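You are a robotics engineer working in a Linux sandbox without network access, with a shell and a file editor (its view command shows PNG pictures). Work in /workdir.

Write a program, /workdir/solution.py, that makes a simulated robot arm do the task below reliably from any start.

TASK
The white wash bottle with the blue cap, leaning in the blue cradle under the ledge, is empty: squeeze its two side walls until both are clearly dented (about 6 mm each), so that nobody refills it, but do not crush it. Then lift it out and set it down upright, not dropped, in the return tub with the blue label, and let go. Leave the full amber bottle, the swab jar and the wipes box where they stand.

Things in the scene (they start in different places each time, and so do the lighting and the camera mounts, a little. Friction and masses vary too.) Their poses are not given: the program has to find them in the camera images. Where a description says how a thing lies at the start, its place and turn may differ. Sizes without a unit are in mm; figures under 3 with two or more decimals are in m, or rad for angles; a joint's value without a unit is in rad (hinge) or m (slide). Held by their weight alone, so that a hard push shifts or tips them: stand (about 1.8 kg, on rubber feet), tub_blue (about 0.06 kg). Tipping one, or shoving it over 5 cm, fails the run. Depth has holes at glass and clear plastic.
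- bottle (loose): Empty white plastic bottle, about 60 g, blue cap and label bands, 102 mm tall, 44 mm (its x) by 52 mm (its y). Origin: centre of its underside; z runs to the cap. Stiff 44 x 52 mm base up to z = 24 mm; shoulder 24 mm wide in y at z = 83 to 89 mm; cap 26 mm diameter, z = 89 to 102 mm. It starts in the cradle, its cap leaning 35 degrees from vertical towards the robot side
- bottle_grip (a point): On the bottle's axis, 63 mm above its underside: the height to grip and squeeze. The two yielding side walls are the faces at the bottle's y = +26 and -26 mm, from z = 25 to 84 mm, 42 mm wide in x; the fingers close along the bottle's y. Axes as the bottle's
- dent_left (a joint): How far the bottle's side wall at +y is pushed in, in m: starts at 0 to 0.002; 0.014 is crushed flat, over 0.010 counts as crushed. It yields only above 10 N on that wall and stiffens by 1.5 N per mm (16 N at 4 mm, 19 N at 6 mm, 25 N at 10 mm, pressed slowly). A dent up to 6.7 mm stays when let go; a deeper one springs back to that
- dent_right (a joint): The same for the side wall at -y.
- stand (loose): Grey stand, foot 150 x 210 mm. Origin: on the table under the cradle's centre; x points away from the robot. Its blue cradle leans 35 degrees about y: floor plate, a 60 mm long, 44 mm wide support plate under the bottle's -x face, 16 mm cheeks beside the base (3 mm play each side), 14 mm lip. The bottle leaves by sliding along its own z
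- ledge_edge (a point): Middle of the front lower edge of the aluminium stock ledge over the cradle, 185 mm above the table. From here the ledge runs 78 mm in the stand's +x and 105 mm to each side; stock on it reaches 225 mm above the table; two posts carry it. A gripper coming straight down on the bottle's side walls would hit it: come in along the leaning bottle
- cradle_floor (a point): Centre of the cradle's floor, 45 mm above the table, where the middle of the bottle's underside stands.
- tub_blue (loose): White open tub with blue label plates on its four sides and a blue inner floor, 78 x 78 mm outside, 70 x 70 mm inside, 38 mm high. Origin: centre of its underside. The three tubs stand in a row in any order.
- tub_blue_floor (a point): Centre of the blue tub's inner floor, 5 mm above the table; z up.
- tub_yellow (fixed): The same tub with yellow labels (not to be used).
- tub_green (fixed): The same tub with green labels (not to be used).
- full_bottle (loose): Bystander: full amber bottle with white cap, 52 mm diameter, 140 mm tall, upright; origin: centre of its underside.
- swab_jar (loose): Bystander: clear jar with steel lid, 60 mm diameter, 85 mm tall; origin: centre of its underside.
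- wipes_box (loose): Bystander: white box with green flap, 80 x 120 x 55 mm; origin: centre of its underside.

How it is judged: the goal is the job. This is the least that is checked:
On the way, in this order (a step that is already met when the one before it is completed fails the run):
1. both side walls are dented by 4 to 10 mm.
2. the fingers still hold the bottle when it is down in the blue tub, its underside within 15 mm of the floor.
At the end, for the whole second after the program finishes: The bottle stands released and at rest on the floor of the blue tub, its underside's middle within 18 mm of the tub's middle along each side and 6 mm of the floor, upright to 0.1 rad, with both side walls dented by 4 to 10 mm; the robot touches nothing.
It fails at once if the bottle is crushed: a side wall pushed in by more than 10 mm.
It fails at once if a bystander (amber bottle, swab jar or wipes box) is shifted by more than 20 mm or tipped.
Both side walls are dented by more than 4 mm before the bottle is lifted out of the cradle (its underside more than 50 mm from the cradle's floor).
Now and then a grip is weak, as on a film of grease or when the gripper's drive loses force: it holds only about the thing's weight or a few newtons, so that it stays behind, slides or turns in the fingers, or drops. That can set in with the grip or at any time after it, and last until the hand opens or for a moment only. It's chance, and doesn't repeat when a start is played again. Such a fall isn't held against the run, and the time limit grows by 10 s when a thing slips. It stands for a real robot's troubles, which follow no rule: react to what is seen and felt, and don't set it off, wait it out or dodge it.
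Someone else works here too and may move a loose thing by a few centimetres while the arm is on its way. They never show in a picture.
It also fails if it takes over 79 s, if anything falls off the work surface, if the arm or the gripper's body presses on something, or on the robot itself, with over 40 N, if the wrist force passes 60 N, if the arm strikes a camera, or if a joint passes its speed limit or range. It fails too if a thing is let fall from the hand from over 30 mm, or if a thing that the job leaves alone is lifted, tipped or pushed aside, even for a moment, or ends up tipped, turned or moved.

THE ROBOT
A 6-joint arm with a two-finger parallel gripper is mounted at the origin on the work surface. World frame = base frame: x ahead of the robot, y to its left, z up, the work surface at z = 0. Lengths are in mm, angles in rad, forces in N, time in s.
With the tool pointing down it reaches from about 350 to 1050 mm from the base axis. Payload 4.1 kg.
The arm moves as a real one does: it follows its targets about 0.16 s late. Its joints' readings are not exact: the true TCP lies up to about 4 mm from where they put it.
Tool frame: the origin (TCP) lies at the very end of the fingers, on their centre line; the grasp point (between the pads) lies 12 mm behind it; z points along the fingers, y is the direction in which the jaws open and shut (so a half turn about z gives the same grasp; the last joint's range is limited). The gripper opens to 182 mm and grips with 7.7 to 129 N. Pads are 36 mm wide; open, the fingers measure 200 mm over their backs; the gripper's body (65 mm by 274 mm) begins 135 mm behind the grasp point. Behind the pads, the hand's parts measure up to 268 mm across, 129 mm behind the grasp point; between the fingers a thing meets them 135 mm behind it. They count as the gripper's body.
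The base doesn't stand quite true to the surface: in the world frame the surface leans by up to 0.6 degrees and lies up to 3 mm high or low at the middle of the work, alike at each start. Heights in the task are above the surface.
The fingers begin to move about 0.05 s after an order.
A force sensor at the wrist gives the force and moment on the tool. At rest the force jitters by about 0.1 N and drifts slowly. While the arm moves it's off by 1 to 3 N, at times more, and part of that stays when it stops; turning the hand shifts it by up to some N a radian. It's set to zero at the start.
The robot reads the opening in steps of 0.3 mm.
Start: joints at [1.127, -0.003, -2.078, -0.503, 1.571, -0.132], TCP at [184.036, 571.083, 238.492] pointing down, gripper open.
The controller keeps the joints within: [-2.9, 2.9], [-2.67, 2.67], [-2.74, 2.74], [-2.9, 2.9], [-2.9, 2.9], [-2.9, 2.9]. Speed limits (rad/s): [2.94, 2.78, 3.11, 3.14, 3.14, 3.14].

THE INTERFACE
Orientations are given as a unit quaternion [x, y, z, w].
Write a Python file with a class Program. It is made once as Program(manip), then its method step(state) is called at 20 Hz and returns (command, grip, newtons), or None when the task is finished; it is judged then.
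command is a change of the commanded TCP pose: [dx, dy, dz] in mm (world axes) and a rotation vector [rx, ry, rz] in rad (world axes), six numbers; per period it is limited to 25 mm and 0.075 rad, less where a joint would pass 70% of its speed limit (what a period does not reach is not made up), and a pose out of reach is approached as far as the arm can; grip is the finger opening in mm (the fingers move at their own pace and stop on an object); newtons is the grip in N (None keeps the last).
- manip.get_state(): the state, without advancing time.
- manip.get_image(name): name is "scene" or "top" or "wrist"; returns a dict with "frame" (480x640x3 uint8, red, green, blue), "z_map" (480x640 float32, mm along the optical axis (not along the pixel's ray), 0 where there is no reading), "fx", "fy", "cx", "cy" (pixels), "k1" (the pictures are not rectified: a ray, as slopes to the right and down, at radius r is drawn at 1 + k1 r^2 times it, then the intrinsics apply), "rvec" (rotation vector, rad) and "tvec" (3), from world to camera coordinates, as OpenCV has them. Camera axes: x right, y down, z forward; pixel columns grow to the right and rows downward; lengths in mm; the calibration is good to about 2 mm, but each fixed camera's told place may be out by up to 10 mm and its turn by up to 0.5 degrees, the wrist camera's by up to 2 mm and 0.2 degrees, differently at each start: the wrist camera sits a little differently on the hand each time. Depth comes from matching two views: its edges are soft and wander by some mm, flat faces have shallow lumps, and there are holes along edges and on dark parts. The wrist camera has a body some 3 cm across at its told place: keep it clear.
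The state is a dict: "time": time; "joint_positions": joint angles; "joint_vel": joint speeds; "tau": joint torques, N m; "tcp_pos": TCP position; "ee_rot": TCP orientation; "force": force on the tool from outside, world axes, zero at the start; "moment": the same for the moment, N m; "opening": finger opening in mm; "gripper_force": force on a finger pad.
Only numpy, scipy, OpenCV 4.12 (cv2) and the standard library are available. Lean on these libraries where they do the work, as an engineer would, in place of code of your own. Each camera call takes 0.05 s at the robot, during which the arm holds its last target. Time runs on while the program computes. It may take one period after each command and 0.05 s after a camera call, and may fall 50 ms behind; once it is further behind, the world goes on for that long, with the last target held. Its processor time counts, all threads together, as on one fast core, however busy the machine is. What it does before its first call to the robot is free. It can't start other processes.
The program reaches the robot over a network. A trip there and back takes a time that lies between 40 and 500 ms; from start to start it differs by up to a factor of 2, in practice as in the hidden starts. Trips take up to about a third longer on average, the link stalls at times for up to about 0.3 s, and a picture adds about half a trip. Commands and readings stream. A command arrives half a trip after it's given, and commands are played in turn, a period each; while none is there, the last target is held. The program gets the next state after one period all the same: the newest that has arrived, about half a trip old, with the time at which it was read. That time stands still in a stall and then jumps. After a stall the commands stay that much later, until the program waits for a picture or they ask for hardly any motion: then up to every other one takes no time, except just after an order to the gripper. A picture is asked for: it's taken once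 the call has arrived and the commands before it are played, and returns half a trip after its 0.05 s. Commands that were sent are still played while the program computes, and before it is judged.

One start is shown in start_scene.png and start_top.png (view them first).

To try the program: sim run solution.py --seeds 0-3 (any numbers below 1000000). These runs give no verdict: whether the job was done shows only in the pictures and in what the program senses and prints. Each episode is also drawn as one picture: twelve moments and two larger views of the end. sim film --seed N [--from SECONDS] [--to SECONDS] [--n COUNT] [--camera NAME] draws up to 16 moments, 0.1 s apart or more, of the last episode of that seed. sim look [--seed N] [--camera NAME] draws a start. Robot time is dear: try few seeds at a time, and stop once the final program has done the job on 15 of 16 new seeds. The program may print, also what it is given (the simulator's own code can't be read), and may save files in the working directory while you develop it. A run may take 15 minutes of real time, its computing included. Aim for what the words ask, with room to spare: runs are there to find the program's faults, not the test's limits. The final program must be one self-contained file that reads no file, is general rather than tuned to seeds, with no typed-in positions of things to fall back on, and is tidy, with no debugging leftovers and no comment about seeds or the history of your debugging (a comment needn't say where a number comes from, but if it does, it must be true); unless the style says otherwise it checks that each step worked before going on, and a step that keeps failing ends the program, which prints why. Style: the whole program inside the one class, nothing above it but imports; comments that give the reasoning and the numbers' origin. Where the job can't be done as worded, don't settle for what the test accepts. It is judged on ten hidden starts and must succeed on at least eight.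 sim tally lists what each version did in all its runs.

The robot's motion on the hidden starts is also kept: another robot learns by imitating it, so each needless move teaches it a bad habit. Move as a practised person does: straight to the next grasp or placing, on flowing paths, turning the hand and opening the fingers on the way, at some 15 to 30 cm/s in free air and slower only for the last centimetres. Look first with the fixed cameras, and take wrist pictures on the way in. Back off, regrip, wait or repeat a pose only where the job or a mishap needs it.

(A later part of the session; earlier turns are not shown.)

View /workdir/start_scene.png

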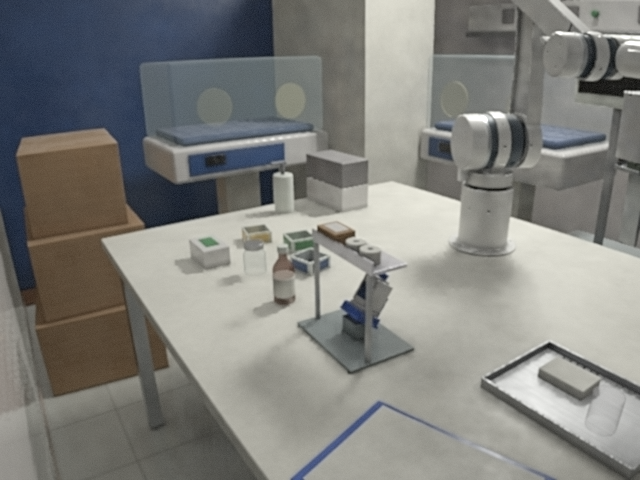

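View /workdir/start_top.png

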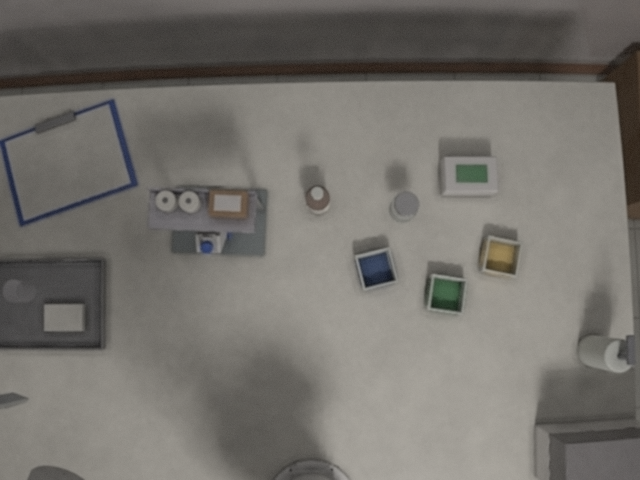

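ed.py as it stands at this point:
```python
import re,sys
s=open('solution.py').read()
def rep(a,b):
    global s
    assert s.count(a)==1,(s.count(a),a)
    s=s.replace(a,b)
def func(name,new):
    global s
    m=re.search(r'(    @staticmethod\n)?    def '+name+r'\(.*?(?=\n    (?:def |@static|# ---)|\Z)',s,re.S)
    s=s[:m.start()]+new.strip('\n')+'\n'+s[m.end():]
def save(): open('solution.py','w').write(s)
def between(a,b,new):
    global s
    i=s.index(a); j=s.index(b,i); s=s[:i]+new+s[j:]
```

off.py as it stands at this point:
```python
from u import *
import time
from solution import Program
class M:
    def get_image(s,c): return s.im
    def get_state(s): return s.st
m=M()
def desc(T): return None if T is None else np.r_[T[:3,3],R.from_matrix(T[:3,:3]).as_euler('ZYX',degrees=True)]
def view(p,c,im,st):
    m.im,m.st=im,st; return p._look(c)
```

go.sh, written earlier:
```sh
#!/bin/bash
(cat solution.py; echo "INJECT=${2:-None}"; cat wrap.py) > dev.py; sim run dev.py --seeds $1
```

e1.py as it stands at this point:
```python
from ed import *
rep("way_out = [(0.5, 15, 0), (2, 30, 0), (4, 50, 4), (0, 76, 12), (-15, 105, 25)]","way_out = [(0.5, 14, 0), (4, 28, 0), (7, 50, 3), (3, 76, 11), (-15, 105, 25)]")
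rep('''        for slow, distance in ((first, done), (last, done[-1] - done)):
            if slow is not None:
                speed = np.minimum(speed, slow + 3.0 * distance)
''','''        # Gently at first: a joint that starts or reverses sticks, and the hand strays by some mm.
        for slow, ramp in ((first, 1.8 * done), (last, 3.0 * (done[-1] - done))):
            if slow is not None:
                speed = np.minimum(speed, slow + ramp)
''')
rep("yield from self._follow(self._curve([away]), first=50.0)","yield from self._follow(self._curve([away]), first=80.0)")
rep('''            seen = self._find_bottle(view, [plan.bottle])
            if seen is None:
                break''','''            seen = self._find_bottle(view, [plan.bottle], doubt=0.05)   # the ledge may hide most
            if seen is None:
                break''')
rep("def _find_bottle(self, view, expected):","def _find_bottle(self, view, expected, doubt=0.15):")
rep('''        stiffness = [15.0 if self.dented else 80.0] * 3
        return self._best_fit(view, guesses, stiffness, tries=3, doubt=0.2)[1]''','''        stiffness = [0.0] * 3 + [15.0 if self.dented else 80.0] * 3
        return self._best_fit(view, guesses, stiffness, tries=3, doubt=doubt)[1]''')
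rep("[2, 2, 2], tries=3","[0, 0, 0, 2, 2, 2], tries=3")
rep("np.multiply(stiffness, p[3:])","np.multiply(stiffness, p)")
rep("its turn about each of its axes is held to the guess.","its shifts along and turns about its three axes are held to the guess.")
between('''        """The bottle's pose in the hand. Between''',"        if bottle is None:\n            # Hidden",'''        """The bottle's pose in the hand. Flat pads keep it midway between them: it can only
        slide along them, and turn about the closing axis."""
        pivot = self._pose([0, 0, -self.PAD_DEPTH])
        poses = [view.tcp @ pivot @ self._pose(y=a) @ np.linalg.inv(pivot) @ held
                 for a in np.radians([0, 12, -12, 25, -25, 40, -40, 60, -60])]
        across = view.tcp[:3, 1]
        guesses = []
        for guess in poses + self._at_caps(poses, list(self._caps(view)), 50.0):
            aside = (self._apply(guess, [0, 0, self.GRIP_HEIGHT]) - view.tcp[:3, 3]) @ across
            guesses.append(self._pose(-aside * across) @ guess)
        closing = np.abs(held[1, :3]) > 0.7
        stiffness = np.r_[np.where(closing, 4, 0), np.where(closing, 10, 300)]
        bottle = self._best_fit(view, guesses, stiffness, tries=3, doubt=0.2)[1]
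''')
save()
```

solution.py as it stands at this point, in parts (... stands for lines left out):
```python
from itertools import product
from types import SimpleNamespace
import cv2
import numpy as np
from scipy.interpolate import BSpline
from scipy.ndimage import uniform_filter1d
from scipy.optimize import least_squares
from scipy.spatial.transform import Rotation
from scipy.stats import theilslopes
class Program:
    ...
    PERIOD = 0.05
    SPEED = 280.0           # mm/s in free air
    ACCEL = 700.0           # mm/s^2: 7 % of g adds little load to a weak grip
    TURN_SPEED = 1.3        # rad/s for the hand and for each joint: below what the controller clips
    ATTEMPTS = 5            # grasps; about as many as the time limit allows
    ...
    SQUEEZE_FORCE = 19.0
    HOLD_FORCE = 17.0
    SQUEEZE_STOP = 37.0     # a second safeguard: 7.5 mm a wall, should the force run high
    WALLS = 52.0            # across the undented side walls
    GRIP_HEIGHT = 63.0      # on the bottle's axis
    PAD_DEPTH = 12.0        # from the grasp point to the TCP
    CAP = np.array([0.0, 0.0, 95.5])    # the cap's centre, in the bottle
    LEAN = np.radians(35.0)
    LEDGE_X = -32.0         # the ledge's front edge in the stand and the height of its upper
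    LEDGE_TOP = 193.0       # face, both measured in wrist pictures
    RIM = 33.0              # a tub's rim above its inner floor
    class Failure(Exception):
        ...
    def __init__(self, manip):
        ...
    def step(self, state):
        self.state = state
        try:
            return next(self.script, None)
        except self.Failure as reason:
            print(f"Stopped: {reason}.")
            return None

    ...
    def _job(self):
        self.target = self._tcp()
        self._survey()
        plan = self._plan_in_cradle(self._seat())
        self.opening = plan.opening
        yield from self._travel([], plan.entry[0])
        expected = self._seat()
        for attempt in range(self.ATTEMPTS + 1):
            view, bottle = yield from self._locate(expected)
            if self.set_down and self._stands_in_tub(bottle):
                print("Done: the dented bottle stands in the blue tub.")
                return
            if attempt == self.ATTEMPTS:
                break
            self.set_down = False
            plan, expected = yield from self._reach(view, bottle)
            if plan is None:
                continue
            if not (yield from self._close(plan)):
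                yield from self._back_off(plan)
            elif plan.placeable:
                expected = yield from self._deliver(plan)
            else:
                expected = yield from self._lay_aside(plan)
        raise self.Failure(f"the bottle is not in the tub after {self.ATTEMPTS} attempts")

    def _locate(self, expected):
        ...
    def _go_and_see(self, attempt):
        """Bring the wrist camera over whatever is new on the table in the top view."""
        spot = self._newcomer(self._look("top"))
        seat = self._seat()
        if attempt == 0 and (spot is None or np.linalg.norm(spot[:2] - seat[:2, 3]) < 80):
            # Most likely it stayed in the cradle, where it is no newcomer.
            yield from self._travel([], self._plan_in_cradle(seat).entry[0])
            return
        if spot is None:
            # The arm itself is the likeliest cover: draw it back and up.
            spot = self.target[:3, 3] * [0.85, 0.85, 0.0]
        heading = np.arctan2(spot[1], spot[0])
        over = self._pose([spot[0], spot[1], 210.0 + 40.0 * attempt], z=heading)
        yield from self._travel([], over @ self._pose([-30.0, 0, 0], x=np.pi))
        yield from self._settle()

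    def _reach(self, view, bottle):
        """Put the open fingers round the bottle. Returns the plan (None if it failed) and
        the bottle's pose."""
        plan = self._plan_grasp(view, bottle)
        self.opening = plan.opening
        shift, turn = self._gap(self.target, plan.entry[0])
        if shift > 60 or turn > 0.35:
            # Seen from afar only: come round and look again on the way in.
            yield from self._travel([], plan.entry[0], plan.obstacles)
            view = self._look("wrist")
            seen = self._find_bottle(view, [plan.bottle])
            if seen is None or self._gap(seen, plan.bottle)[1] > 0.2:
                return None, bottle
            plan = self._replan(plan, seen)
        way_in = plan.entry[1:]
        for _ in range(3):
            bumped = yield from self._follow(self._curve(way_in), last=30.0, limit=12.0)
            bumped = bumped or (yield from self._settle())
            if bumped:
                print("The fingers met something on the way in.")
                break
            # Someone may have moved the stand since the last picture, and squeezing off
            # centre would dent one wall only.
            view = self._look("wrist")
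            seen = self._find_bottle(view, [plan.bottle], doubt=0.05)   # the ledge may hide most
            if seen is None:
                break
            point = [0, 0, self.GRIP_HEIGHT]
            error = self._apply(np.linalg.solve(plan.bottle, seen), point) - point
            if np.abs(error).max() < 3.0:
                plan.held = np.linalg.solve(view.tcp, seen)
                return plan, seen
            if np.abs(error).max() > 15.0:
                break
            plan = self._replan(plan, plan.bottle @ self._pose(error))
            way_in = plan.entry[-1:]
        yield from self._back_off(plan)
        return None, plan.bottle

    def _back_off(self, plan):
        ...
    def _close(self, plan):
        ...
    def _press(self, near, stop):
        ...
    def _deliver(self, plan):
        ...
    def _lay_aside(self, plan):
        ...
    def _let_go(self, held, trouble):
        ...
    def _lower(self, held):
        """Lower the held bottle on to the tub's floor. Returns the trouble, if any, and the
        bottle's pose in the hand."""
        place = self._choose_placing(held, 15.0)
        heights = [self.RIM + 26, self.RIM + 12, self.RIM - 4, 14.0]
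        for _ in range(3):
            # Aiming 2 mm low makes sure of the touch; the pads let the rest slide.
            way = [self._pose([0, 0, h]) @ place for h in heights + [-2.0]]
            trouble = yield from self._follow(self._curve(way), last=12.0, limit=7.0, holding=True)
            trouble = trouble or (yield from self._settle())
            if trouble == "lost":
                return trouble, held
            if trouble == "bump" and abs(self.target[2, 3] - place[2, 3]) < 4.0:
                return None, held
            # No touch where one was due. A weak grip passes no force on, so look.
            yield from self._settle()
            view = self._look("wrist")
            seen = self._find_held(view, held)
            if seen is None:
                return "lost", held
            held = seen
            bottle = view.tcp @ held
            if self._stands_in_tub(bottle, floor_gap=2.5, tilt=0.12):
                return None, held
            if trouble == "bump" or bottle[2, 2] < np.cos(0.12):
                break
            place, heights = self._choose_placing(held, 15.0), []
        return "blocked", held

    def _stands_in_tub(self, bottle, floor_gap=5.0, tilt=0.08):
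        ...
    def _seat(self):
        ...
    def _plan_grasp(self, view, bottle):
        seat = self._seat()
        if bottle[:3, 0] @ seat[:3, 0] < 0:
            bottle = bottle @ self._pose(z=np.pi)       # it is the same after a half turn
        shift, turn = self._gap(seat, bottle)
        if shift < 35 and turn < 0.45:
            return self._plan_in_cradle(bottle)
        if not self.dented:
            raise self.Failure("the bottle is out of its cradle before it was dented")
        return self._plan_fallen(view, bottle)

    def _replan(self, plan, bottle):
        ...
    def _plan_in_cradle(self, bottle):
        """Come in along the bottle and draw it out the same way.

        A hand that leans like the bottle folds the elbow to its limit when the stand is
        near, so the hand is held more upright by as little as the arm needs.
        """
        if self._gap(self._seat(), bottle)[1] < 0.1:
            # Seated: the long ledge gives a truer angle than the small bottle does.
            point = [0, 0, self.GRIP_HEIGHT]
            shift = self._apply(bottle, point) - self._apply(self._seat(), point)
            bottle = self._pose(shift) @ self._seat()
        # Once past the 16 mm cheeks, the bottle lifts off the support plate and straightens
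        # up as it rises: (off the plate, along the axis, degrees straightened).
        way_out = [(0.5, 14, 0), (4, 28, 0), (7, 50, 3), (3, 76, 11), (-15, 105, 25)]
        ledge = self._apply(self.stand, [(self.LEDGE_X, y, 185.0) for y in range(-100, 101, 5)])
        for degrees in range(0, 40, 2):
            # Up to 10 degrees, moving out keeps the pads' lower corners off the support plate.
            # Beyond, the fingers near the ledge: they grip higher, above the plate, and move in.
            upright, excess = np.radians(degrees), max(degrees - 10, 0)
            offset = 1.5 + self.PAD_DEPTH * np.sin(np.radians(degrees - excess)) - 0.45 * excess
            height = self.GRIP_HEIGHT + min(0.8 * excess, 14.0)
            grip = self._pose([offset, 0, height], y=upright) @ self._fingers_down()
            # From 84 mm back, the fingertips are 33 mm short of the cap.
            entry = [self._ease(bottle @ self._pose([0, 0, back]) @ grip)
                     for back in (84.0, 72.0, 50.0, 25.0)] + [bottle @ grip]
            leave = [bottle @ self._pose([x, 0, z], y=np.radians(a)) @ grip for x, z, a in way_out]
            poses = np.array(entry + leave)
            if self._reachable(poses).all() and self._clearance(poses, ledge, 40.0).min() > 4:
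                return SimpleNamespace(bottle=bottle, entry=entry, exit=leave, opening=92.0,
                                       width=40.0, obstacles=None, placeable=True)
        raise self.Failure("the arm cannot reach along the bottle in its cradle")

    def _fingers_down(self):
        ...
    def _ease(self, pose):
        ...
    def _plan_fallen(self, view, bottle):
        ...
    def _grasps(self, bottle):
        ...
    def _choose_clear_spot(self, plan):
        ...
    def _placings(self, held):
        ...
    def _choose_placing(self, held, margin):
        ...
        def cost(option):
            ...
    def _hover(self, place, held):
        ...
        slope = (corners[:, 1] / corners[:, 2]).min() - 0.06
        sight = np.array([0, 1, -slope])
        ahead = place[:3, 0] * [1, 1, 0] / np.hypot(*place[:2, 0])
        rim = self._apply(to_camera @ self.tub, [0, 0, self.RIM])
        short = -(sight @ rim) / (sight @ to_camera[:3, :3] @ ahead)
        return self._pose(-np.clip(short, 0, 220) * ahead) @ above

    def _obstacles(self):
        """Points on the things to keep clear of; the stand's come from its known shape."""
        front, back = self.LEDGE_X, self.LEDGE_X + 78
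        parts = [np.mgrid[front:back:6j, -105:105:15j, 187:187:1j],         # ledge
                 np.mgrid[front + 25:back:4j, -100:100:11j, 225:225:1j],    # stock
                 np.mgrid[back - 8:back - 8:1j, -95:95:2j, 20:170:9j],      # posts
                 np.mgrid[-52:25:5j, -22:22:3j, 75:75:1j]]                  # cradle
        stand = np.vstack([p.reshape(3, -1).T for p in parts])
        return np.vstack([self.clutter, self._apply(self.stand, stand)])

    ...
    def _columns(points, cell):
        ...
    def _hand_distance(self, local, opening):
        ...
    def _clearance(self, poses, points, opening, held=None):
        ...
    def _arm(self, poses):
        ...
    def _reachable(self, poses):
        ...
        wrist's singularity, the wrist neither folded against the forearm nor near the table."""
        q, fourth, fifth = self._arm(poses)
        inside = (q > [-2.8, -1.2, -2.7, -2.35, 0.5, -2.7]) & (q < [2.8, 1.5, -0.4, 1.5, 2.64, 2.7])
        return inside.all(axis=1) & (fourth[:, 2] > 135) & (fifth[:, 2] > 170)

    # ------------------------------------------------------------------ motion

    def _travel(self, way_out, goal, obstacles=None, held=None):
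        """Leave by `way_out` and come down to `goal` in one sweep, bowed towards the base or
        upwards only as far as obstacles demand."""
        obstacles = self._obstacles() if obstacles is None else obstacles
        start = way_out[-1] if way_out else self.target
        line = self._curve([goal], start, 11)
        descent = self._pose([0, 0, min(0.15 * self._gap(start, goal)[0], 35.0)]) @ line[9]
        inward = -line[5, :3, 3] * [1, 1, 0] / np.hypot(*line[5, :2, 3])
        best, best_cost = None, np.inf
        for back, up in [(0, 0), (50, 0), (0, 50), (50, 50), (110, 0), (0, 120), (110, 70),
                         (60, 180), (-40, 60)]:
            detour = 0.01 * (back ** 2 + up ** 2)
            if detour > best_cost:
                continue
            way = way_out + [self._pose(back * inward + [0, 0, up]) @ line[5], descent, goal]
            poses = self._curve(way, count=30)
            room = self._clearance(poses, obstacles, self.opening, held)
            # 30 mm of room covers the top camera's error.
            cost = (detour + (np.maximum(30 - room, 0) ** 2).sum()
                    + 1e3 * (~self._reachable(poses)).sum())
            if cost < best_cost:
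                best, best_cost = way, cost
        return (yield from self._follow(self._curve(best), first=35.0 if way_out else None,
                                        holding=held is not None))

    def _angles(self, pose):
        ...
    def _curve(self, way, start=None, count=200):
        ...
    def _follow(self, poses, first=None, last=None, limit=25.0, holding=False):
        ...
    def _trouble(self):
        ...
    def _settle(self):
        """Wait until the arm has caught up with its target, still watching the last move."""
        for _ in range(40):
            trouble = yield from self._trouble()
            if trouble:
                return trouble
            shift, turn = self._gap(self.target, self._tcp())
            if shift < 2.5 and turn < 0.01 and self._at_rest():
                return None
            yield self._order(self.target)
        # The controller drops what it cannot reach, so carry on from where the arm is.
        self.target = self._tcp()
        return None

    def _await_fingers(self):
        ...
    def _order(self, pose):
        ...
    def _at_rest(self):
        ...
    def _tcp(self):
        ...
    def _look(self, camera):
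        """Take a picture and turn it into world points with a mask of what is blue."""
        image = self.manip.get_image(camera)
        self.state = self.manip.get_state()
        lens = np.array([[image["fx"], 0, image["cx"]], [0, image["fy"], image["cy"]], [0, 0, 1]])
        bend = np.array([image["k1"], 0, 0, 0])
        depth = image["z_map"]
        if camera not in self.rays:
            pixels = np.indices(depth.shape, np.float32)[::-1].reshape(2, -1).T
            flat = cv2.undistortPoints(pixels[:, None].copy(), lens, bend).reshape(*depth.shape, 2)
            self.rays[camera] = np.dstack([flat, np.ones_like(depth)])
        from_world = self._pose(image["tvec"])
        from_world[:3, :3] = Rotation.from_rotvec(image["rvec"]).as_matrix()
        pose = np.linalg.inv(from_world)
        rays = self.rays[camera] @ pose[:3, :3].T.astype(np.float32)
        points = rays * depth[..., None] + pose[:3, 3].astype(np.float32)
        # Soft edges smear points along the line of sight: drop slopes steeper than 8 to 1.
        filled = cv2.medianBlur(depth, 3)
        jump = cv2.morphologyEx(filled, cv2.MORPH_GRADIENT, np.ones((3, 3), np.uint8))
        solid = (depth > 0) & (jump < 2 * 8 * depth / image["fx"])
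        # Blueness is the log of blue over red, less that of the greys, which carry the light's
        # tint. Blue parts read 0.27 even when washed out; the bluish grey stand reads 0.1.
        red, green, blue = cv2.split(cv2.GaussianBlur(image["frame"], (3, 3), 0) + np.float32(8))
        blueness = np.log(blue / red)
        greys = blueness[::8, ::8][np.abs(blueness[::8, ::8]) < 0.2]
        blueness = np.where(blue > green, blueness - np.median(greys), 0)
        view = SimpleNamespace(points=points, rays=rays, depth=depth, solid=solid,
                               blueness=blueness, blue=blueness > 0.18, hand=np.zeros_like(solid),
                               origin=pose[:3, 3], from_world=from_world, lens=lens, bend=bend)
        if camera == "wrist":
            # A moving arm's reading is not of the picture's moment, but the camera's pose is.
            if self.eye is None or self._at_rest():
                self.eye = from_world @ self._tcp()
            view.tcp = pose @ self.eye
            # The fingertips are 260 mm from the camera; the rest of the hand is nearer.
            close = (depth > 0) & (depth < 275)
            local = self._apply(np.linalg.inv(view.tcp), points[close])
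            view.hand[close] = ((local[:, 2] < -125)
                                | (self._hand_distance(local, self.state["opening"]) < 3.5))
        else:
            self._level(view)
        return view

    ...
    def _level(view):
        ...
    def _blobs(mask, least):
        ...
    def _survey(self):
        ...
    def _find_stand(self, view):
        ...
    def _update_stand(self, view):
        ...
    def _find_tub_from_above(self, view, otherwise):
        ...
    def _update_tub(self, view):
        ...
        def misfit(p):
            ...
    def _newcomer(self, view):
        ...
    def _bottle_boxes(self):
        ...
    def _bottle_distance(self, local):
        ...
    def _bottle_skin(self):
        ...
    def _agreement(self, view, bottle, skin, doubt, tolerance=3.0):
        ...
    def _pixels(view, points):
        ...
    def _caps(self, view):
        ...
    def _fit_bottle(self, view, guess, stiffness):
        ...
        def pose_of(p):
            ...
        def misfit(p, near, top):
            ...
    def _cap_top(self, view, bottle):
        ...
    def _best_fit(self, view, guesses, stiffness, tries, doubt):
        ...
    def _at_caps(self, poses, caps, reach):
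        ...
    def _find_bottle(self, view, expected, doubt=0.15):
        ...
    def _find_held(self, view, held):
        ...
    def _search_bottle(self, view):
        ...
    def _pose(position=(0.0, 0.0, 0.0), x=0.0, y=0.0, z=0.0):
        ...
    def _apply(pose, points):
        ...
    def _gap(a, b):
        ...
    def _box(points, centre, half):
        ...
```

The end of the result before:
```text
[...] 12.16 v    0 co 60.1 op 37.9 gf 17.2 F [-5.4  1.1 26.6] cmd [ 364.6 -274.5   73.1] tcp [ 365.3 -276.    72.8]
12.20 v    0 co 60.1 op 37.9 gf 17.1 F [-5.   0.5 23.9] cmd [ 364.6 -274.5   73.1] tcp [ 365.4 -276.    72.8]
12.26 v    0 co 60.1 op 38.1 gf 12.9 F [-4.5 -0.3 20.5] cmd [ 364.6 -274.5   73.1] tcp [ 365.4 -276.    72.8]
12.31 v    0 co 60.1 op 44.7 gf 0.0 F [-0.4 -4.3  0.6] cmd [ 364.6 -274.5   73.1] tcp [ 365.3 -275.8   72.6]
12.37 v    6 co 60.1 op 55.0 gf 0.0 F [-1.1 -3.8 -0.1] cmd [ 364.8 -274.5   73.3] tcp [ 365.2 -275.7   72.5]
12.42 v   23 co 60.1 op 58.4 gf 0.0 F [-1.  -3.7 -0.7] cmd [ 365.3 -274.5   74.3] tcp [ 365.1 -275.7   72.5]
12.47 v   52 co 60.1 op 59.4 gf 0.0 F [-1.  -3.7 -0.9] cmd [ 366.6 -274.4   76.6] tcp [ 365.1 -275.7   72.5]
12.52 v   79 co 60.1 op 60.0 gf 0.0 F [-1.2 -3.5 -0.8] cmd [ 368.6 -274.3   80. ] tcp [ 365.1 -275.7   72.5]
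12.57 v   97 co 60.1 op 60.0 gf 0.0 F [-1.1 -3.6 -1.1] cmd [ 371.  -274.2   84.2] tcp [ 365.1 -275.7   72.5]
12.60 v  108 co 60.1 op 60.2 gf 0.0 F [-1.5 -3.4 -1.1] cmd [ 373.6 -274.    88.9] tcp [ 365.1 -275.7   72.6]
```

```bash
cd /workdir; cat > e1.py <<'E'
from ed import *
rep('''            # A moving arm's reading is not of the picture's moment, but the camera's pose is.
            if self.eye is None or self._at_rest():
                self.eye = from_world @ self._tcp()
''','''            # The state is newer than the picture, so the hand's pose comes from the camera's.
            if self.eye is None:
                self.eye = from_world @ self._tcp()
''')
rep('''        self._survey()
        plan = self._plan_in_cradle(self._seat())
''','''        self._look("wrist")     # gives the camera's place on the hand, while the arm is still
        self._survey()
        plan = self._plan_in_cradle(self._seat())
        if plan is None:
            raise self.Failure("the arm cannot reach the bottle in its cradle")
''')
func('_at_rest','')
rep("and self._at_rest():",'and np.abs(self.state["joint_vel"]).max() < 0.015:')
rep('''        raise self.Failure("the arm cannot reach along the bottle in its cradle")''','''        return None''')
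rep('''        if shift < 35 and turn < 0.45:
            return self._plan_in_cradle(bottle)
        if not self.dented:
            raise self.Failure("the bottle is out of its cradle before it was dented")
        return self._plan_fallen(view, bottle)''','''        plan = self._plan_in_cradle(bottle) if shift < 35 and turn < 0.45 else None
        if plan is None and not self.dented:
            raise self.Failure("the bottle cannot be gripped in its cradle to dent it")
        return plan or self._plan_fallen(view, bottle)''')
rep('''        if attempt == 0 and (spot is None or np.linalg.norm(spot[:2] - seat[:2, 3]) < 80):
            # Most likely it stayed in the cradle, where it is no newcomer.
            yield from self._travel([], self._plan_in_cradle(seat).entry[0])
            return
''','''        plan = self._plan_in_cradle(seat)
        if attempt == 0 and plan and (spot is None or np.linalg.norm(spot[:2] - seat[:2, 3]) < 80):
            # Most likely it stayed in the cradle, where it is no newcomer.
            yield from self._travel([], plan.entry[0])
            return
''')
rep("as little as the arm needs.\n","as little as the arm needs. None if\n        no angle both reaches and clears the ledge.\n")
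rep("range(0, 40, 2)","range(0, 56, 2)")
rep("upright, excess = np.radians(degrees), max(degrees - 10, 0)","upright, excess = np.radians(degrees), np.clip(degrees - 10, 0, 22)")
rep("np.radians(degrees - excess)","np.radians(min(degrees, 10))")
rep("(last, 3.0 * (done[-1] - done))","(last, 2.3 * (done[-1] - done))")
rep("[self.RIM + 26, self.RIM + 12, self.RIM - 4, 14.0]","[self.RIM + 30, self.RIM + 18, self.RIM, 15.0]")
rep("Aiming 2 mm low makes sure of the touch; the pads let the rest slide.","The arm stops about 1 mm short of its target, and the pads let any excess slide.")
rep("heights + [-2.0]","heights + [-1.5]")
rep("self._curve(way), last=12.0, limit=7.0, holding=True)","self._curve(way), last=10.0, limit=7.0, holding=True)")
rep("np.where(closing, 4, 0)","np.where(closing, 3, 0)")
save()
E
python3 e1.py; sed -i 's/ims\[0\]\[1:\]/[i for i in ims if i[0]=="top"][0][1:]/' w.py reg.py;  (for s in 143 184; do ./go.sh $s; done;  ./go.sh 18 "(16,6,60)"; ./go.sh 20-22) | grep -v "^. run\|drawn"
```

```text
seed 143: ran (17.43 s, 0.33 s of it while the program computed)
  peaks (forces smoothed over 0.04 s; joint_speed as a share of its limit): {'wrist_N': 6.93, 'joint_speed': 0.41}
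  printed:
    LOG r489985
    0.7 top [497.4 153.4  -1.2   6. ] [ 566.6 -263.4    5.     2.3]
    3.5 stand [494.  151.4   3.    6.1]
    3.5 fit 2 [492.1 149.6  48.5   6.1 -35.4  -0.5] ('0.85', False) inhand [ 65.2   4.  129.    0.3  26.1 179.9]
    5.7 fit 2 [490.6 150.1  47.2   6.3 -34.8  -0.2] ('0.84', False) inhand [ 34.8   0.1  56.3  -0.2  25.7 179.8]
    7.9 press True 38.7 19.0 [-2.6  1.2 -6.3] [0. 0. 0.]
    11.5 fit 22 [ 545.  -256.7   84.4    2.1    0.9    0.4] ('0.91', False) inhand [ 35.1  -0.3  55.9  -0.2  24.6 179.9]
    11.5 tub True [ 570.6 -269.5    4.7    7.9]
    14.2 fit 22 [ 571.7 -269.2    4.5    7.8   -0.3    0.1] ('0.95', False) inhand [  35.4   -0.4   55.7   -0.    24.8 -179.9]
    14.2 lower None [ 1.1  0.2 -0.2 -0.1 -0.3  0.1]
    15.9 fit 5 [ 571.2 -268.9    4.3    7.4    0.2    1.1] ('0.94', False) inhand [  35.4   -3.   130.9    0.7   24.4 -178.4]
    Done: the dented bottle stands in the blue tub.
    15.9 end
seed 184: ran (16.16 s, 0.31 s of it while the program computed)
  peaks (forces smoothed over 0.04 s; joint_speed as a share of its limit): {'wrist_N': 7.77, 'joint_speed': 0.41}
  printed:
    LOG r505628
    0.5 top [483.5 130.1  -1.3   8.2] [ 374.9 -261.4    5.     0.5]
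    3.3 stand [476.8 118.9   5.4   7.9]
    3.3 fit 2 [474.1 117.5  50.7   8.  -34.8   0.4] ('0.84', False) inhand [  68.1   12.8  125.4    0.6   27.5 -179.3]
    5.3 fit 2 [473.5 117.   49.4   7.8 -34.8  -0.1] ('0.80', False) inhand [ 41.8  -0.9  54.1  -0.1  29.7 179.9]
    7.5 press True 38.4 19.0 [-3.7  1.1 -6.7] [0. 0. 0.]
    10.8 fit 22 [ 361.  -256.4   83.7    0.7   -0.2    0.1] ('0.88', False) inhand [ 43.2  -0.3  53.2  -0.2  29.8 179.9]
    10.8 tub True [ 376.3 -273.8    7.5    3.1]
    13.1 fit 22 [ 377.7 -273.1    6.6    3.1   -1.1   -0.1] ('0.94', False) inhand [ 44.2  -0.5  52.8  -0.2  30.8 179.9]
    13.1 lower None [ 1.5  0.6 -0.9 -0.  -1.1 -0.1]
    14.8 fit 5 [ 378.1 -272.9    5.7    3.6   -0.7   -0.4] ('0.95', False) inhand [ 45.5  -2.8 127.5  -0.5  30.6 179.6]
    Done: the dented bottle stands in the blue tub.
    14.8 end
seed 18: stopped at 16.93 s: the force at the wrist passed 60 N (16.93 s, 0.47 s of it while the program computed)
  peaks (forces smoothed over 0.04 s; joint_speed as a share of its limit): {'wrist_N': 63.21, 'joint_speed': 0.41}; upsets: ['tub_blue was moved 35 mm at 16.7 s']
  printed:
    LOG r520131
    0.5 top [491.8 170.4   0.1 -17.5] [544.9 -23.7   5.    6.2]
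    3.2 stand [483.8 168.1   6.2 -17.6]
    3.2 fit 2 [480.9 168.9  50.8 -17.6 -33.5   0.4] ('0.90', True) inhand [  40.7    9.6  129.8    0.8   16.5 -179.8]
    5.1 fit 2 [480.9 168.8  50.2 -17.8 -34.9   0.3] ('0.86', False) inhand [  23.1   -0.1   56.5    0.1   19.8 -179.8]
    7.2 press True 38.7 19.0 [-1.9 -1.1 -7.1] [0. 0. 0.]
    8.7 trouble lost [ 2.2 -1.3 -5.9]
    The bottle slipped from the fingers.
    9.4 stand [483.  161.8   5.9 -17.4]
    9.4 fit 5 None None inhand None
    9.4 fit 82 None None inhand None
    The bottle is not in the wrist picture: looking from above.
    10.9 stand [484.3 168.4   6.3 -17.6]
    10.9 fit 7 [488.1 164.2  71.4 -18.1 -53.2   1.1] ('0.85', False) inhand [  61.7   -5.   117.8    0.3   40.2 -179.5]
    13.0 fit 2 [487.1 162.5  70.  -18.4 -52.6  -0.1] ('0.85', False) inhand [ 55.7   2.5  42.9   0.2  41.4 178.7]
    14.3 press True 38.7 17.0 [-1.   0.1 -1. ] [0. 0. 0.]
seed 20: ran (17.09 s, 0.4 s of it while the program computed)
  peaks (forces smoothed over 0.04 s; joint_speed as a share of its limit): {'wrist_N': 6.25, 'joint_speed': 0.41}; upsets: ['tub_blue was moved 26 mm at 10.7 s']
  printed:
    LOG r538840
    0.6 top [524.9 284.3  -2.5  -4.9] [ 462.7 -390.5    5.    88.9]
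    3.1 stand [520.7 290.4   5.3  -6. ]
    3.1 fit 3 [520.2 288.5  51.1  -5.9 -35.5  -1.1] ('0.99', True) inhand [ -0.5   3.  130.5   1.8   0.8 178.1]
    4.9 fit 3 [519.6 289.5  50.7  -6.  -35.2  -0.2] ('1.00', True) inhand [ -2.5   0.4  51.8  -0.    0.  179.8]
    7.2 press True 39.2 19.0 [ 0.5  0.2 -5.5] [0. 0. 0.]
    11.8 fit 21 [ 427.6 -377.3   82.9   -1.1    1.3    0.5] ('0.90', True) inhand [ -3.9   0.   51.2   0.1  -1.3 180. ]
    11.8 tub True [ 444.5 -366.2    7.2   83.4]
    14.1 fit 21 [ 446.2 -366.3    6.9   -6.5   -0.7   -0.2] ('0.96', True) inhand [ -2.9  -0.   51.3   0.1  -0.8 179.8]
    14.1 lower None [  0.1  -1.7  -0.3 -90.   -0.7  -0.2]
    15.7 fit 4 [ 446.8 -366.2    6.7   -5.7   -0.7   -0.5] ('0.97', True) inhand [  0.7   4.1 123.7  -0.7  -0.6 179.4]
    Done: the dented bottle stands in the blue tub.
    15.7 end
seed 21: ran (16.73 s, 0.43 s of it while the program computed)
  peaks (forces smoothed over 0.04 s; joint_speed as a share of its limit): {'wrist_N': 6.01, 'joint_speed': 0.4}
  printed:
    LOG r538790
    0.5 top [622.4 311.5  -0.1 -13.6] [ 501.9 -372.6    5.     4.9]
    3.0 stand [610.  305.8   5.3 -13.4]
    3.0 fit 3 [609.7 306.3  50.7 -13.6 -35.2   0.2] ('0.99', True) inhand [ -7.   14.  131.9   1.1   0.5 179.9]
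    4.9 fit 3 [609.2 305.7  50.7 -14.1 -35.3   0.1] ('0.97', True) inhand [ -2.3   1.   51.6   0.6   0.2 179.7]
    7.0 press True 39.2 19.0 [ 0.9  0.4 -5. ] [0. 0. 0.]
    11.5 fit 22 [ 471.  -362.5   82.4    4.9   -1.8    0.5] ('0.90', True) inhand [  0.3   0.1  51.3   0.6   1.9 179.8]
    11.5 tub True [ 496.8 -379.1    6.2    4. ]
    13.8 fit 22 [ 497.7 -379.     6.     4.1   -0.2   -0.1] ('0.96', True) inhand [  0.6   0.1  51.2   0.5   2.  179.8]
    13.8 lower None [ 0.9 -0.  -0.3  0.1 -0.2 -0.1]
    15.3 fit 5 [ 497.9 -379.4    5.6    3.5   -0.5   -0.3] ('0.98', True) inhand [  2.3   2.6 125.3   1.1   2.4 179.6]
    Done: the dented bottle stands in the blue tub.
    15.3 end
seed 22: ran (18.27 s, 0.44 s of it while the program computed)
  peaks (forces smoothed over 0.04 s; joint_speed as a share of its limit): {'wrist_N': 5.28, 'joint_speed': 0.42}
  printed:
    LOG r538854
    0.8 top [482.  284.7  -0.9  30.8] [ 479.9 -408.4    5.    76.2]
    3.3 stand [485.  286.1   4.2  30.5]
    3.3 fit 2 [482.4 283.7  48.5  30.4 -33.3   0.1] ('0.91', True) inhand [  48.8    1.4  132.3    0.6   18.2 -179.5]
    5.5 fit 2 [484.2 285.2  49.8  31.  -36.1  -0.3] ('0.95', False) inhand [ 17.8  -0.1  54.4  -0.4  17.  179.8]
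    7.8 press True 38.9 19.0 [-1.3  0.5 -5.2] [0. 0. 0.]
    12.4 fit 22 [ 457.2 -390.3   83.2  -13.1    0.6    0.4] ('0.87', False) inhand [ 17.6  -0.2  54.1  -0.4  16.4 179.9]
    12.4 tub True [ 491.1 -405.     5.7   76.5]
    15.0 fit 21 [ 491.5 -404.9    5.1  -13.5   -0.3   -0.1] ('0.94', False) inhand [ 17.8   0.1  54.   -0.4  16.6 179.8]
    15.0 lower None [  0.1  -0.5  -0.6 -90.   -0.3  -0.1]
    16.8 fit 5 [ 491.3 -404.8    4.7  -13.4    0.6   -0.1] ('0.96', True) inhand [ 16.2  -0.5 131.5  -0.5  15.5 179.9]
    Done: the dented bottle stands in the blue tub.
    16.8 end
```

```bash
cd /workdir; sim film --seed 18 --from 14.2 --to 16.9 --n 8 --camera top; sim film --seed 18 --from 14.2 --to 16.9 --n 8 --camera scene
```

```text
picture: /workdir/pics/part_0_18.png
picture: /workdir/pics/part_1_18.png
```

View /workdir/pics/part_0_18.png

View /workdir/pics/part_1_18.png

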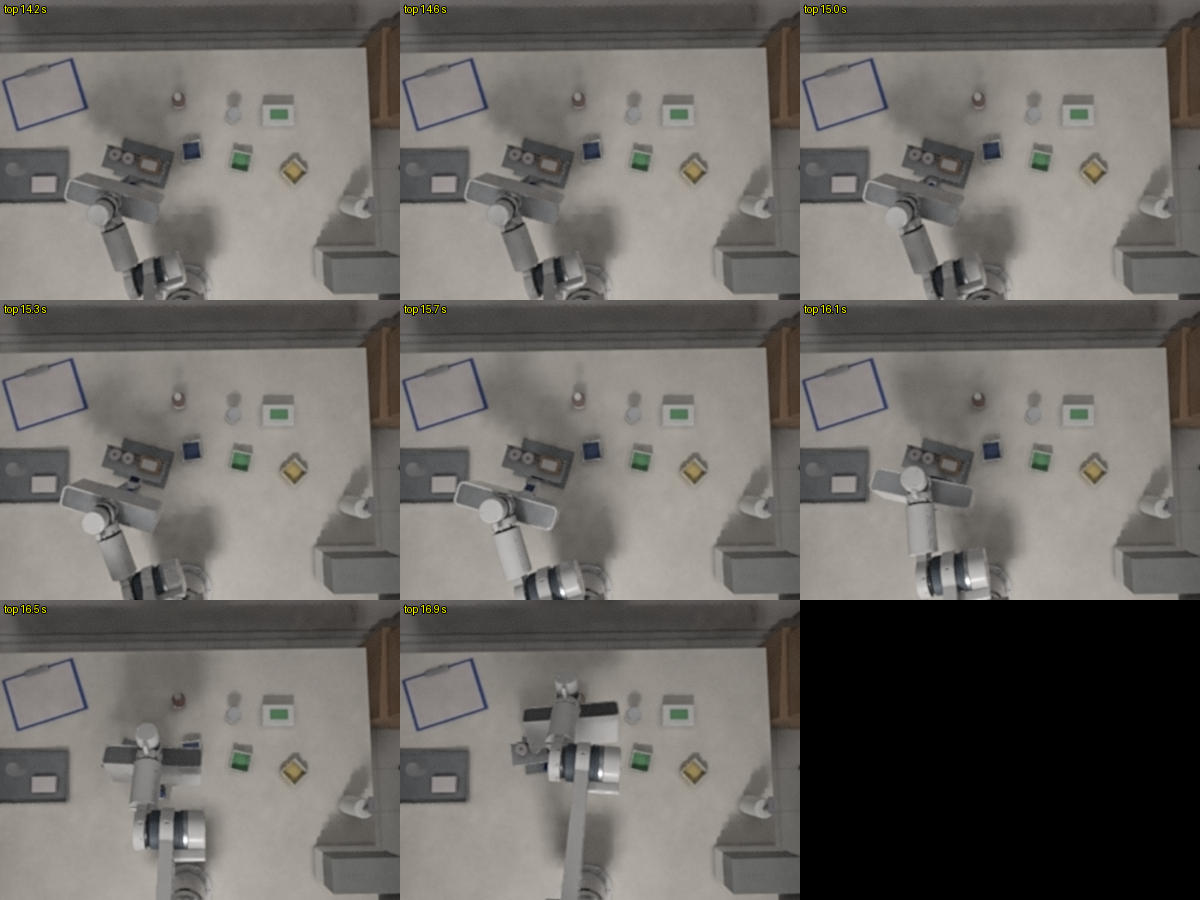

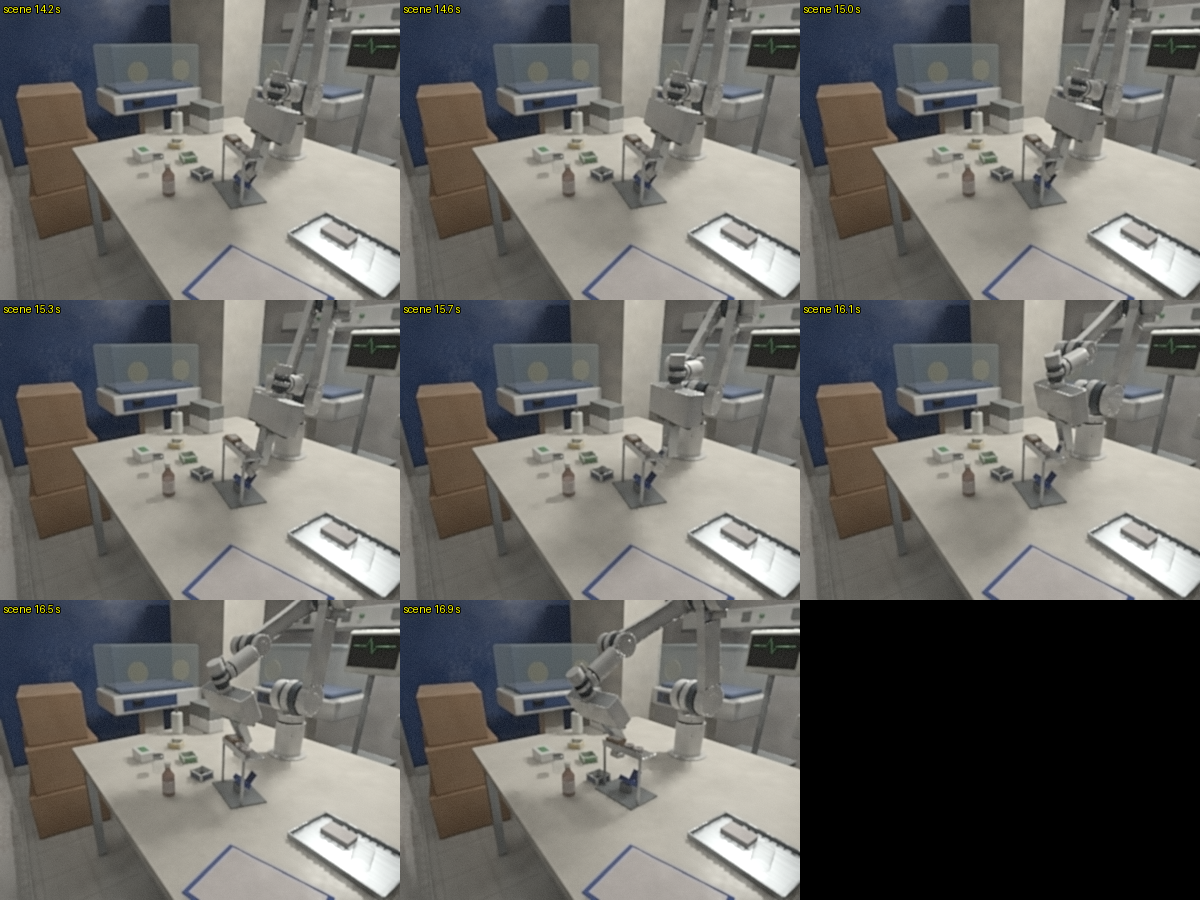

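```bash
cd /workdir; cat > e1.py <<'E'
from ed import *
func('_travel','''
    def _travel(self, way_out, goal, obstacles=None, held=None):
        """Leave by `way_out` and come down to `goal` in one sweep."""
        way = self._route(way_out, goal, self._obstacles() if obstacles is None else obstacles, held)
        return (yield from self._follow(self._curve(way), first=35.0 if way_out else None,
                                        holding=held is not None))
''')
rep('''    def _obstacles(self):''','''    def _route(self, way_out, goal, obstacles, held):
        """Guide poses from `way_out` to `goal`: straight, or bowed aside and upwards at two
        places as little as the obstacles and the arm's reach demand."""
        start = way_out[-1] if way_out else self.target
        line = self._curve([goal], start, 11)
        descent = self._pose([0, 0, min(0.15 * self._gap(start, goal)[0], 35.0)]) @ line[9]
        aside = np.cross([0, 0, 1], goal[:3, 3] - start[:3, 3])
        aside /= max(np.linalg.norm(aside), 1e-6)
        # 30 mm of room covers the top camera's error; the two ends may have less.
        ends = self._clearance(np.array([start, goal]), obstacles, self.opening, held)
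        wanted = min(30.0, ends.min() - 2)
        leaving = 0.8 * self._gap(self.target, start)[0]

        def assess(bow):
            vias = [self._pose(side * aside + [0, 0, up]) @ pose
                    for (side, up), pose in zip(bow.reshape(2, 2), line[[3, 7]])]
            way = way_out + vias + [descent, goal]
            poses = self._curve(way, count=40)
            poses = poses[np.linalg.norm(poses[:, :3, 3] - self.target[:3, 3], axis=1) > leaving]
            room = self._clearance(poses, obstacles, self.opening, held)
            fault = (np.maximum(wanted - room, 0) ** 2).sum() + 200 * (~self._reachable(poses)).sum()
            return fault + 0.002 * bow @ bow, fault, room.min(), bow, way

        best = assess(np.zeros(4))
        # Each move shifts the first place, the second or both: to either side, or up or down.
        moves = [np.kron(which, how) for which in ([1, 0], [0, 1], [1, 1])
                 for how in ([1, 0], [-1, 0], [0, 1], [0, -1])]
        for stride in (120, 60, 60, 60, 30, 30):
            if best[1] < 20:
                break
            best = min([best] + [assess(best[3] + stride * move) for move in moves
                                 if (best[3] + stride * move)[1::2].min() >= 0], key=lambda a: a[0])
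        if best[2] < min(6.0, wanted):
            raise self.Failure("there is no clear path for the hand")
        return best[4]

    def _obstacles(self):''')
rep('''        def assess(bow):
''','''        def assess(bow):
''')
rep('''            poses = poses[np.linalg.norm(poses[:, :3, 3] - self.target[:3, 3], axis=1) > leaving]''','''            poses = poses[np.linalg.norm(poses[:, :3, 3] - self.target[:3, 3], axis=1) >= leaving]''')
save()
E
python3 e1.py; cat > mc.py <<'E'
from off import *
import warnings,sys; warnings.filterwarnings('ignore')
d=pickle.load(open('data/s2.pkl','rb')); rng=np.random.default_rng(1)
fine=np.vstack([q.reshape(3,-1).T for q in (np.mgrid[-32:46:14j,-105:105:36j,185:193:2j],np.mgrid[-5:46:8j,-100:100:30j,225:225:1j],np.mgrid[46:46:1j,-108:108:30j,200:215:2j],np.mgrid[38:38:1j,-95:95:2j,10:185:25j])])
def cyl(x,y,r,h): return np.array([(x+r*np.cos(a),y+r*np.sin(a),z) for a in np.arange(8)*.785 for z in np.arange(h,15,-20)])
res=[]
while len(res)<250:
    p=Program(m); view(p,'wrist',d['wrist'],d['state']); p.target=p._tcp()
    r=rng.uniform(490,720); az=rng.uniform(.12,.55); p.stand=p._pose([r*np.cos(az),r*np.sin(az),5],z=rng.uniform(-.52,.55))
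    p.tub=p._pose([rng.uniform(360,620),rng.uniform(-150,60) if rng.random()<.7 else rng.uniform(-450,0),8],z=rng.uniform(-.4,.4))
    am=np.array([rng.uniform(640,740),rng.uniform(-90,30),0]); inv=np.linalg.inv(p.stand)
    if p._box(p._apply(inv,p.tub[:3,3]),[0,0,0],[75,105,99])<50 or p._box(p._apply(inv,am),[0,0,0],[75,105,99])<35 or np.linalg.norm(am-p.tub[:3,3])<85: continue
    p.clutter=cyl(*am[:2],26,140); allp=np.vstack([p._apply(p.stand,fine),p.clutter])
    tag=f'stand {desc(p.stand)[[0,1,3]].round()} tub {desc(p.tub)[[0,1,3]].round()} am {am[:2].round()}'
    try:
        pl=p._plan_in_cradle(p._seat()); p.opening=92; t=time.time()
        a=p._curve(p._route([],pl.entry[0],p._obstacles(),None),count=80); t1=time.time()-t; ra=p._clearance(a,allp,92).min()
        p.target=pl.entry[-1]; held=np.linalg.solve(p.target,pl.bottle); p.opening=39
        place=p._choose_placing(held,35); t=time.time(); b=p._curve(p._route(pl.exit,p._hover(place,held),p._obstacles(),held),count=100); t2=time.time()-t
        rb=p._clearance(b[35:],allp,39,held).min(); p.target=b[-1]
        c=p._curve([p._pose([0,0,h])@place for h in(63,51,33,15,0)],count=20); rc=p._clearance(c,allp,39).min()
        L=np.linalg.norm(np.diff(b[:,:3,3],axis=0),axis=1).sum()/np.linalg.norm(b[-1,:3,3]-b[0,:3,3])
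        res.append((ra,rb,rc,t1,t2,L,np.nanmin(p._arm(np.r_[a,b])[0][:,2]),abs(p._angles(place)[0]-p._angles(pl.entry[-1])[0])))
        if min(ra,rb,rc)<12 or res[-1][6]<-2.72: print(tag,np.round(res[-1],2))
    except Exception as e: print(tag,repr(e)); res.append([np.nan]*8)
print(np.nanpercentile(res,[0,5,50,95,100],axis=0))
E
OMP_NUM_THREADS=1 python3 mc.py
```

```text
stand [664. 207.   6.] tub [366.  43.  15.] am [729. -11.] Failure('the arm cannot stand the bottle in the blue tub')
stand [636. 127.  -6.] tub [362. -62. -18.] am [703. -44.] Failure('the arm cannot stand the bottle in the blue tub')
stand [701. 160. -14.] tub [379.  10.   9.] am [653. -45.] Failure('the arm cannot stand the bottle in the blue tub')
stand [589. 261. -20.] tub [366.  53.   7.] am [735. -48.] Failure('the arm cannot stand the bottle in the blue tub')
stand [677. 222.  22.] tub [375. -32.   6.] am [665. -42.] Failure('the arm cannot stand the bottle in the blue tub')
stand [652. 275.   6.] tub [ 377. -106.  -17.] am [738. -90.] Failure('the arm cannot stand the bottle in the blue tub')
stand [522. 119.   0.] tub [496. -36. -13.] am [718. -57.] Failure('there is no clear path for the hand')
stand [511. 234. -28.] tub [369.  32.  -8.] am [672.   5.] Failure('the arm cannot stand the bottle in the blue tub')
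stand [569. 233.   6.] tub [379.   8. -16.] am [700.   8.] Failure('the arm cannot stand the bottle in the blue tub')
stand [618. 290.  30.] tub [362. -90. -18.] am [714. -49.] Failure('the arm cannot stand the bottle in the blue tub')
stand [488.  98. -12.] tub [371. -41. -11.] am [669.  -1.] Failure('the arm cannot stand the bottle in the blue tub')
stand [566. 241. -23.] tub [393. -80.  15.] am [733.  25.] Failure('the arm cannot stand the bottle in the blue tub')
stand [612. 169.  20.] tub [396.  27.  -2.] am [700. -78.] Failure('the arm cannot stand the bottle in the blue tub')
stand [631. 312. -18.] tub [364. -82. -12.] am [660. -33.] Failure('the arm cannot stand the bottle in the blue tub')
stand [586. 252.  23.] tub [ 379. -144.  -16.] am [643.  14.] Failure('the arm cannot stand the bottle in the blue tub')
stand [662. 213.  -4.] tub [399. -75. -13.] am [647.  -2.] Failure('the arm cannot stand the bottle in the blue tub')
stand [586. 226.  21.] tub [381. -65.   1.] am [675.  -2.] Failure('the arm cannot stand the bottle in the blue tub')
stand [568. 239.  14.] tub [377. -55.  -7.] am [737. -77.] Failure('the arm cannot stand the bottle in the blue tub')
stand [574. 262. -25.] tub [ 375. -128.  -11.] am [645. -18.] Failure('the arm cannot stand the bottle in the blue tub')
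stand [593. 132. -15.] tub [589. -37.  16.] am [693. -43.] [34.64 18.04 10.35  0.    0.09  1.82 -2.69  2.11]
stand [502.  73.  18.] tub [562. -71.   9.] am [700. -12.] Failure('there is no clear path for the hand')
stand [613. 130.  19.] tub [367. -18. -17.] am [682. -54.] Failure('the arm cannot stand the bottle in the blue tub')
stand [589. 286. -19.] tub [370. -57. -12.] am [721. -77.] Failure('the arm cannot stand the bottle in the blue tub')
stand [576. 226. -20.] tub [396. -82.   3.] am [677.  -9.] Failure('the arm cannot stand the bottle in the blue tub')
stand [504. 129.  -5.] tub [561. -37.  -6.] am [669. -20.] [42.24 11.05 21.74  0.    0.03  2.6  -2.7   1.59]
stand [650. 181. -12.] tub [ 363. -122.   -3.] am [718. -41.] Failure('the arm cannot stand the bottle in the blue tub')
stand [560. 335.   1.] tub [370. -43.  13.] am [733. -71.] Failure('the arm cannot stand the bottle in the blue tub')
stand [613. 211. -10.] tub [378.  44.  -4.] am [729. -61.] Failure('the arm cannot stand the bottle in the blue tub')
stand [703.  99. -17.] tub [408. -42.  10.] am [725. -59.] Failure('the arm cannot stand the bottle in the blue tub')
stand [529. 145. -13.] tub [541. -29.   6.] am [690. -36.] Failure('there is no clear path for the hand')
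stand [562. 156. -19.] tub [378. -75. -16.] am [693.  -4.] Failure('the arm cannot stand the bottle in the blue tub')
stand [664. 187.  11.] tub [394.  12. -13.] am [681. -31.] Failure('the arm cannot stand the bottle in the blue tub')
stand [632. 151.  23.] tub [393.  54. -20.] am [715. -80.] Failure('the arm cannot stand the bottle in the blue tub')
stand [604. 365.  -6.] tub [372.  50.  21.] am [709. -45.] Failure('the arm cannot stand the bottle in the blue tub')
stand [574. 191.   7.] tub [388. -58.   4.] am [682. -28.] Failure('the arm cannot stand the bottle in the blue tub')
stand [536. 118. -24.] tub [476. -45. -15.] am [688. -30.] [33.86  6.93 23.4   0.    0.1   2.49 -2.69  1.42]
[[ 25.86   6.93  10.35   0.     0.02   1.11  -2.7    0.  ]
 [ 30.55  15.97  32.2    0.     0.08   1.14  -2.7    0.03]
 [ 34.64  18.04  88.46   0.     0.09   1.31  -2.68   0.35]
 [ 43.7   18.04 280.73   0.     0.1    1.85  -2.5    1.61]
 [ 46.87  18.04 335.05   0.1    0.11   2.6   -2.37   2.37]]
```

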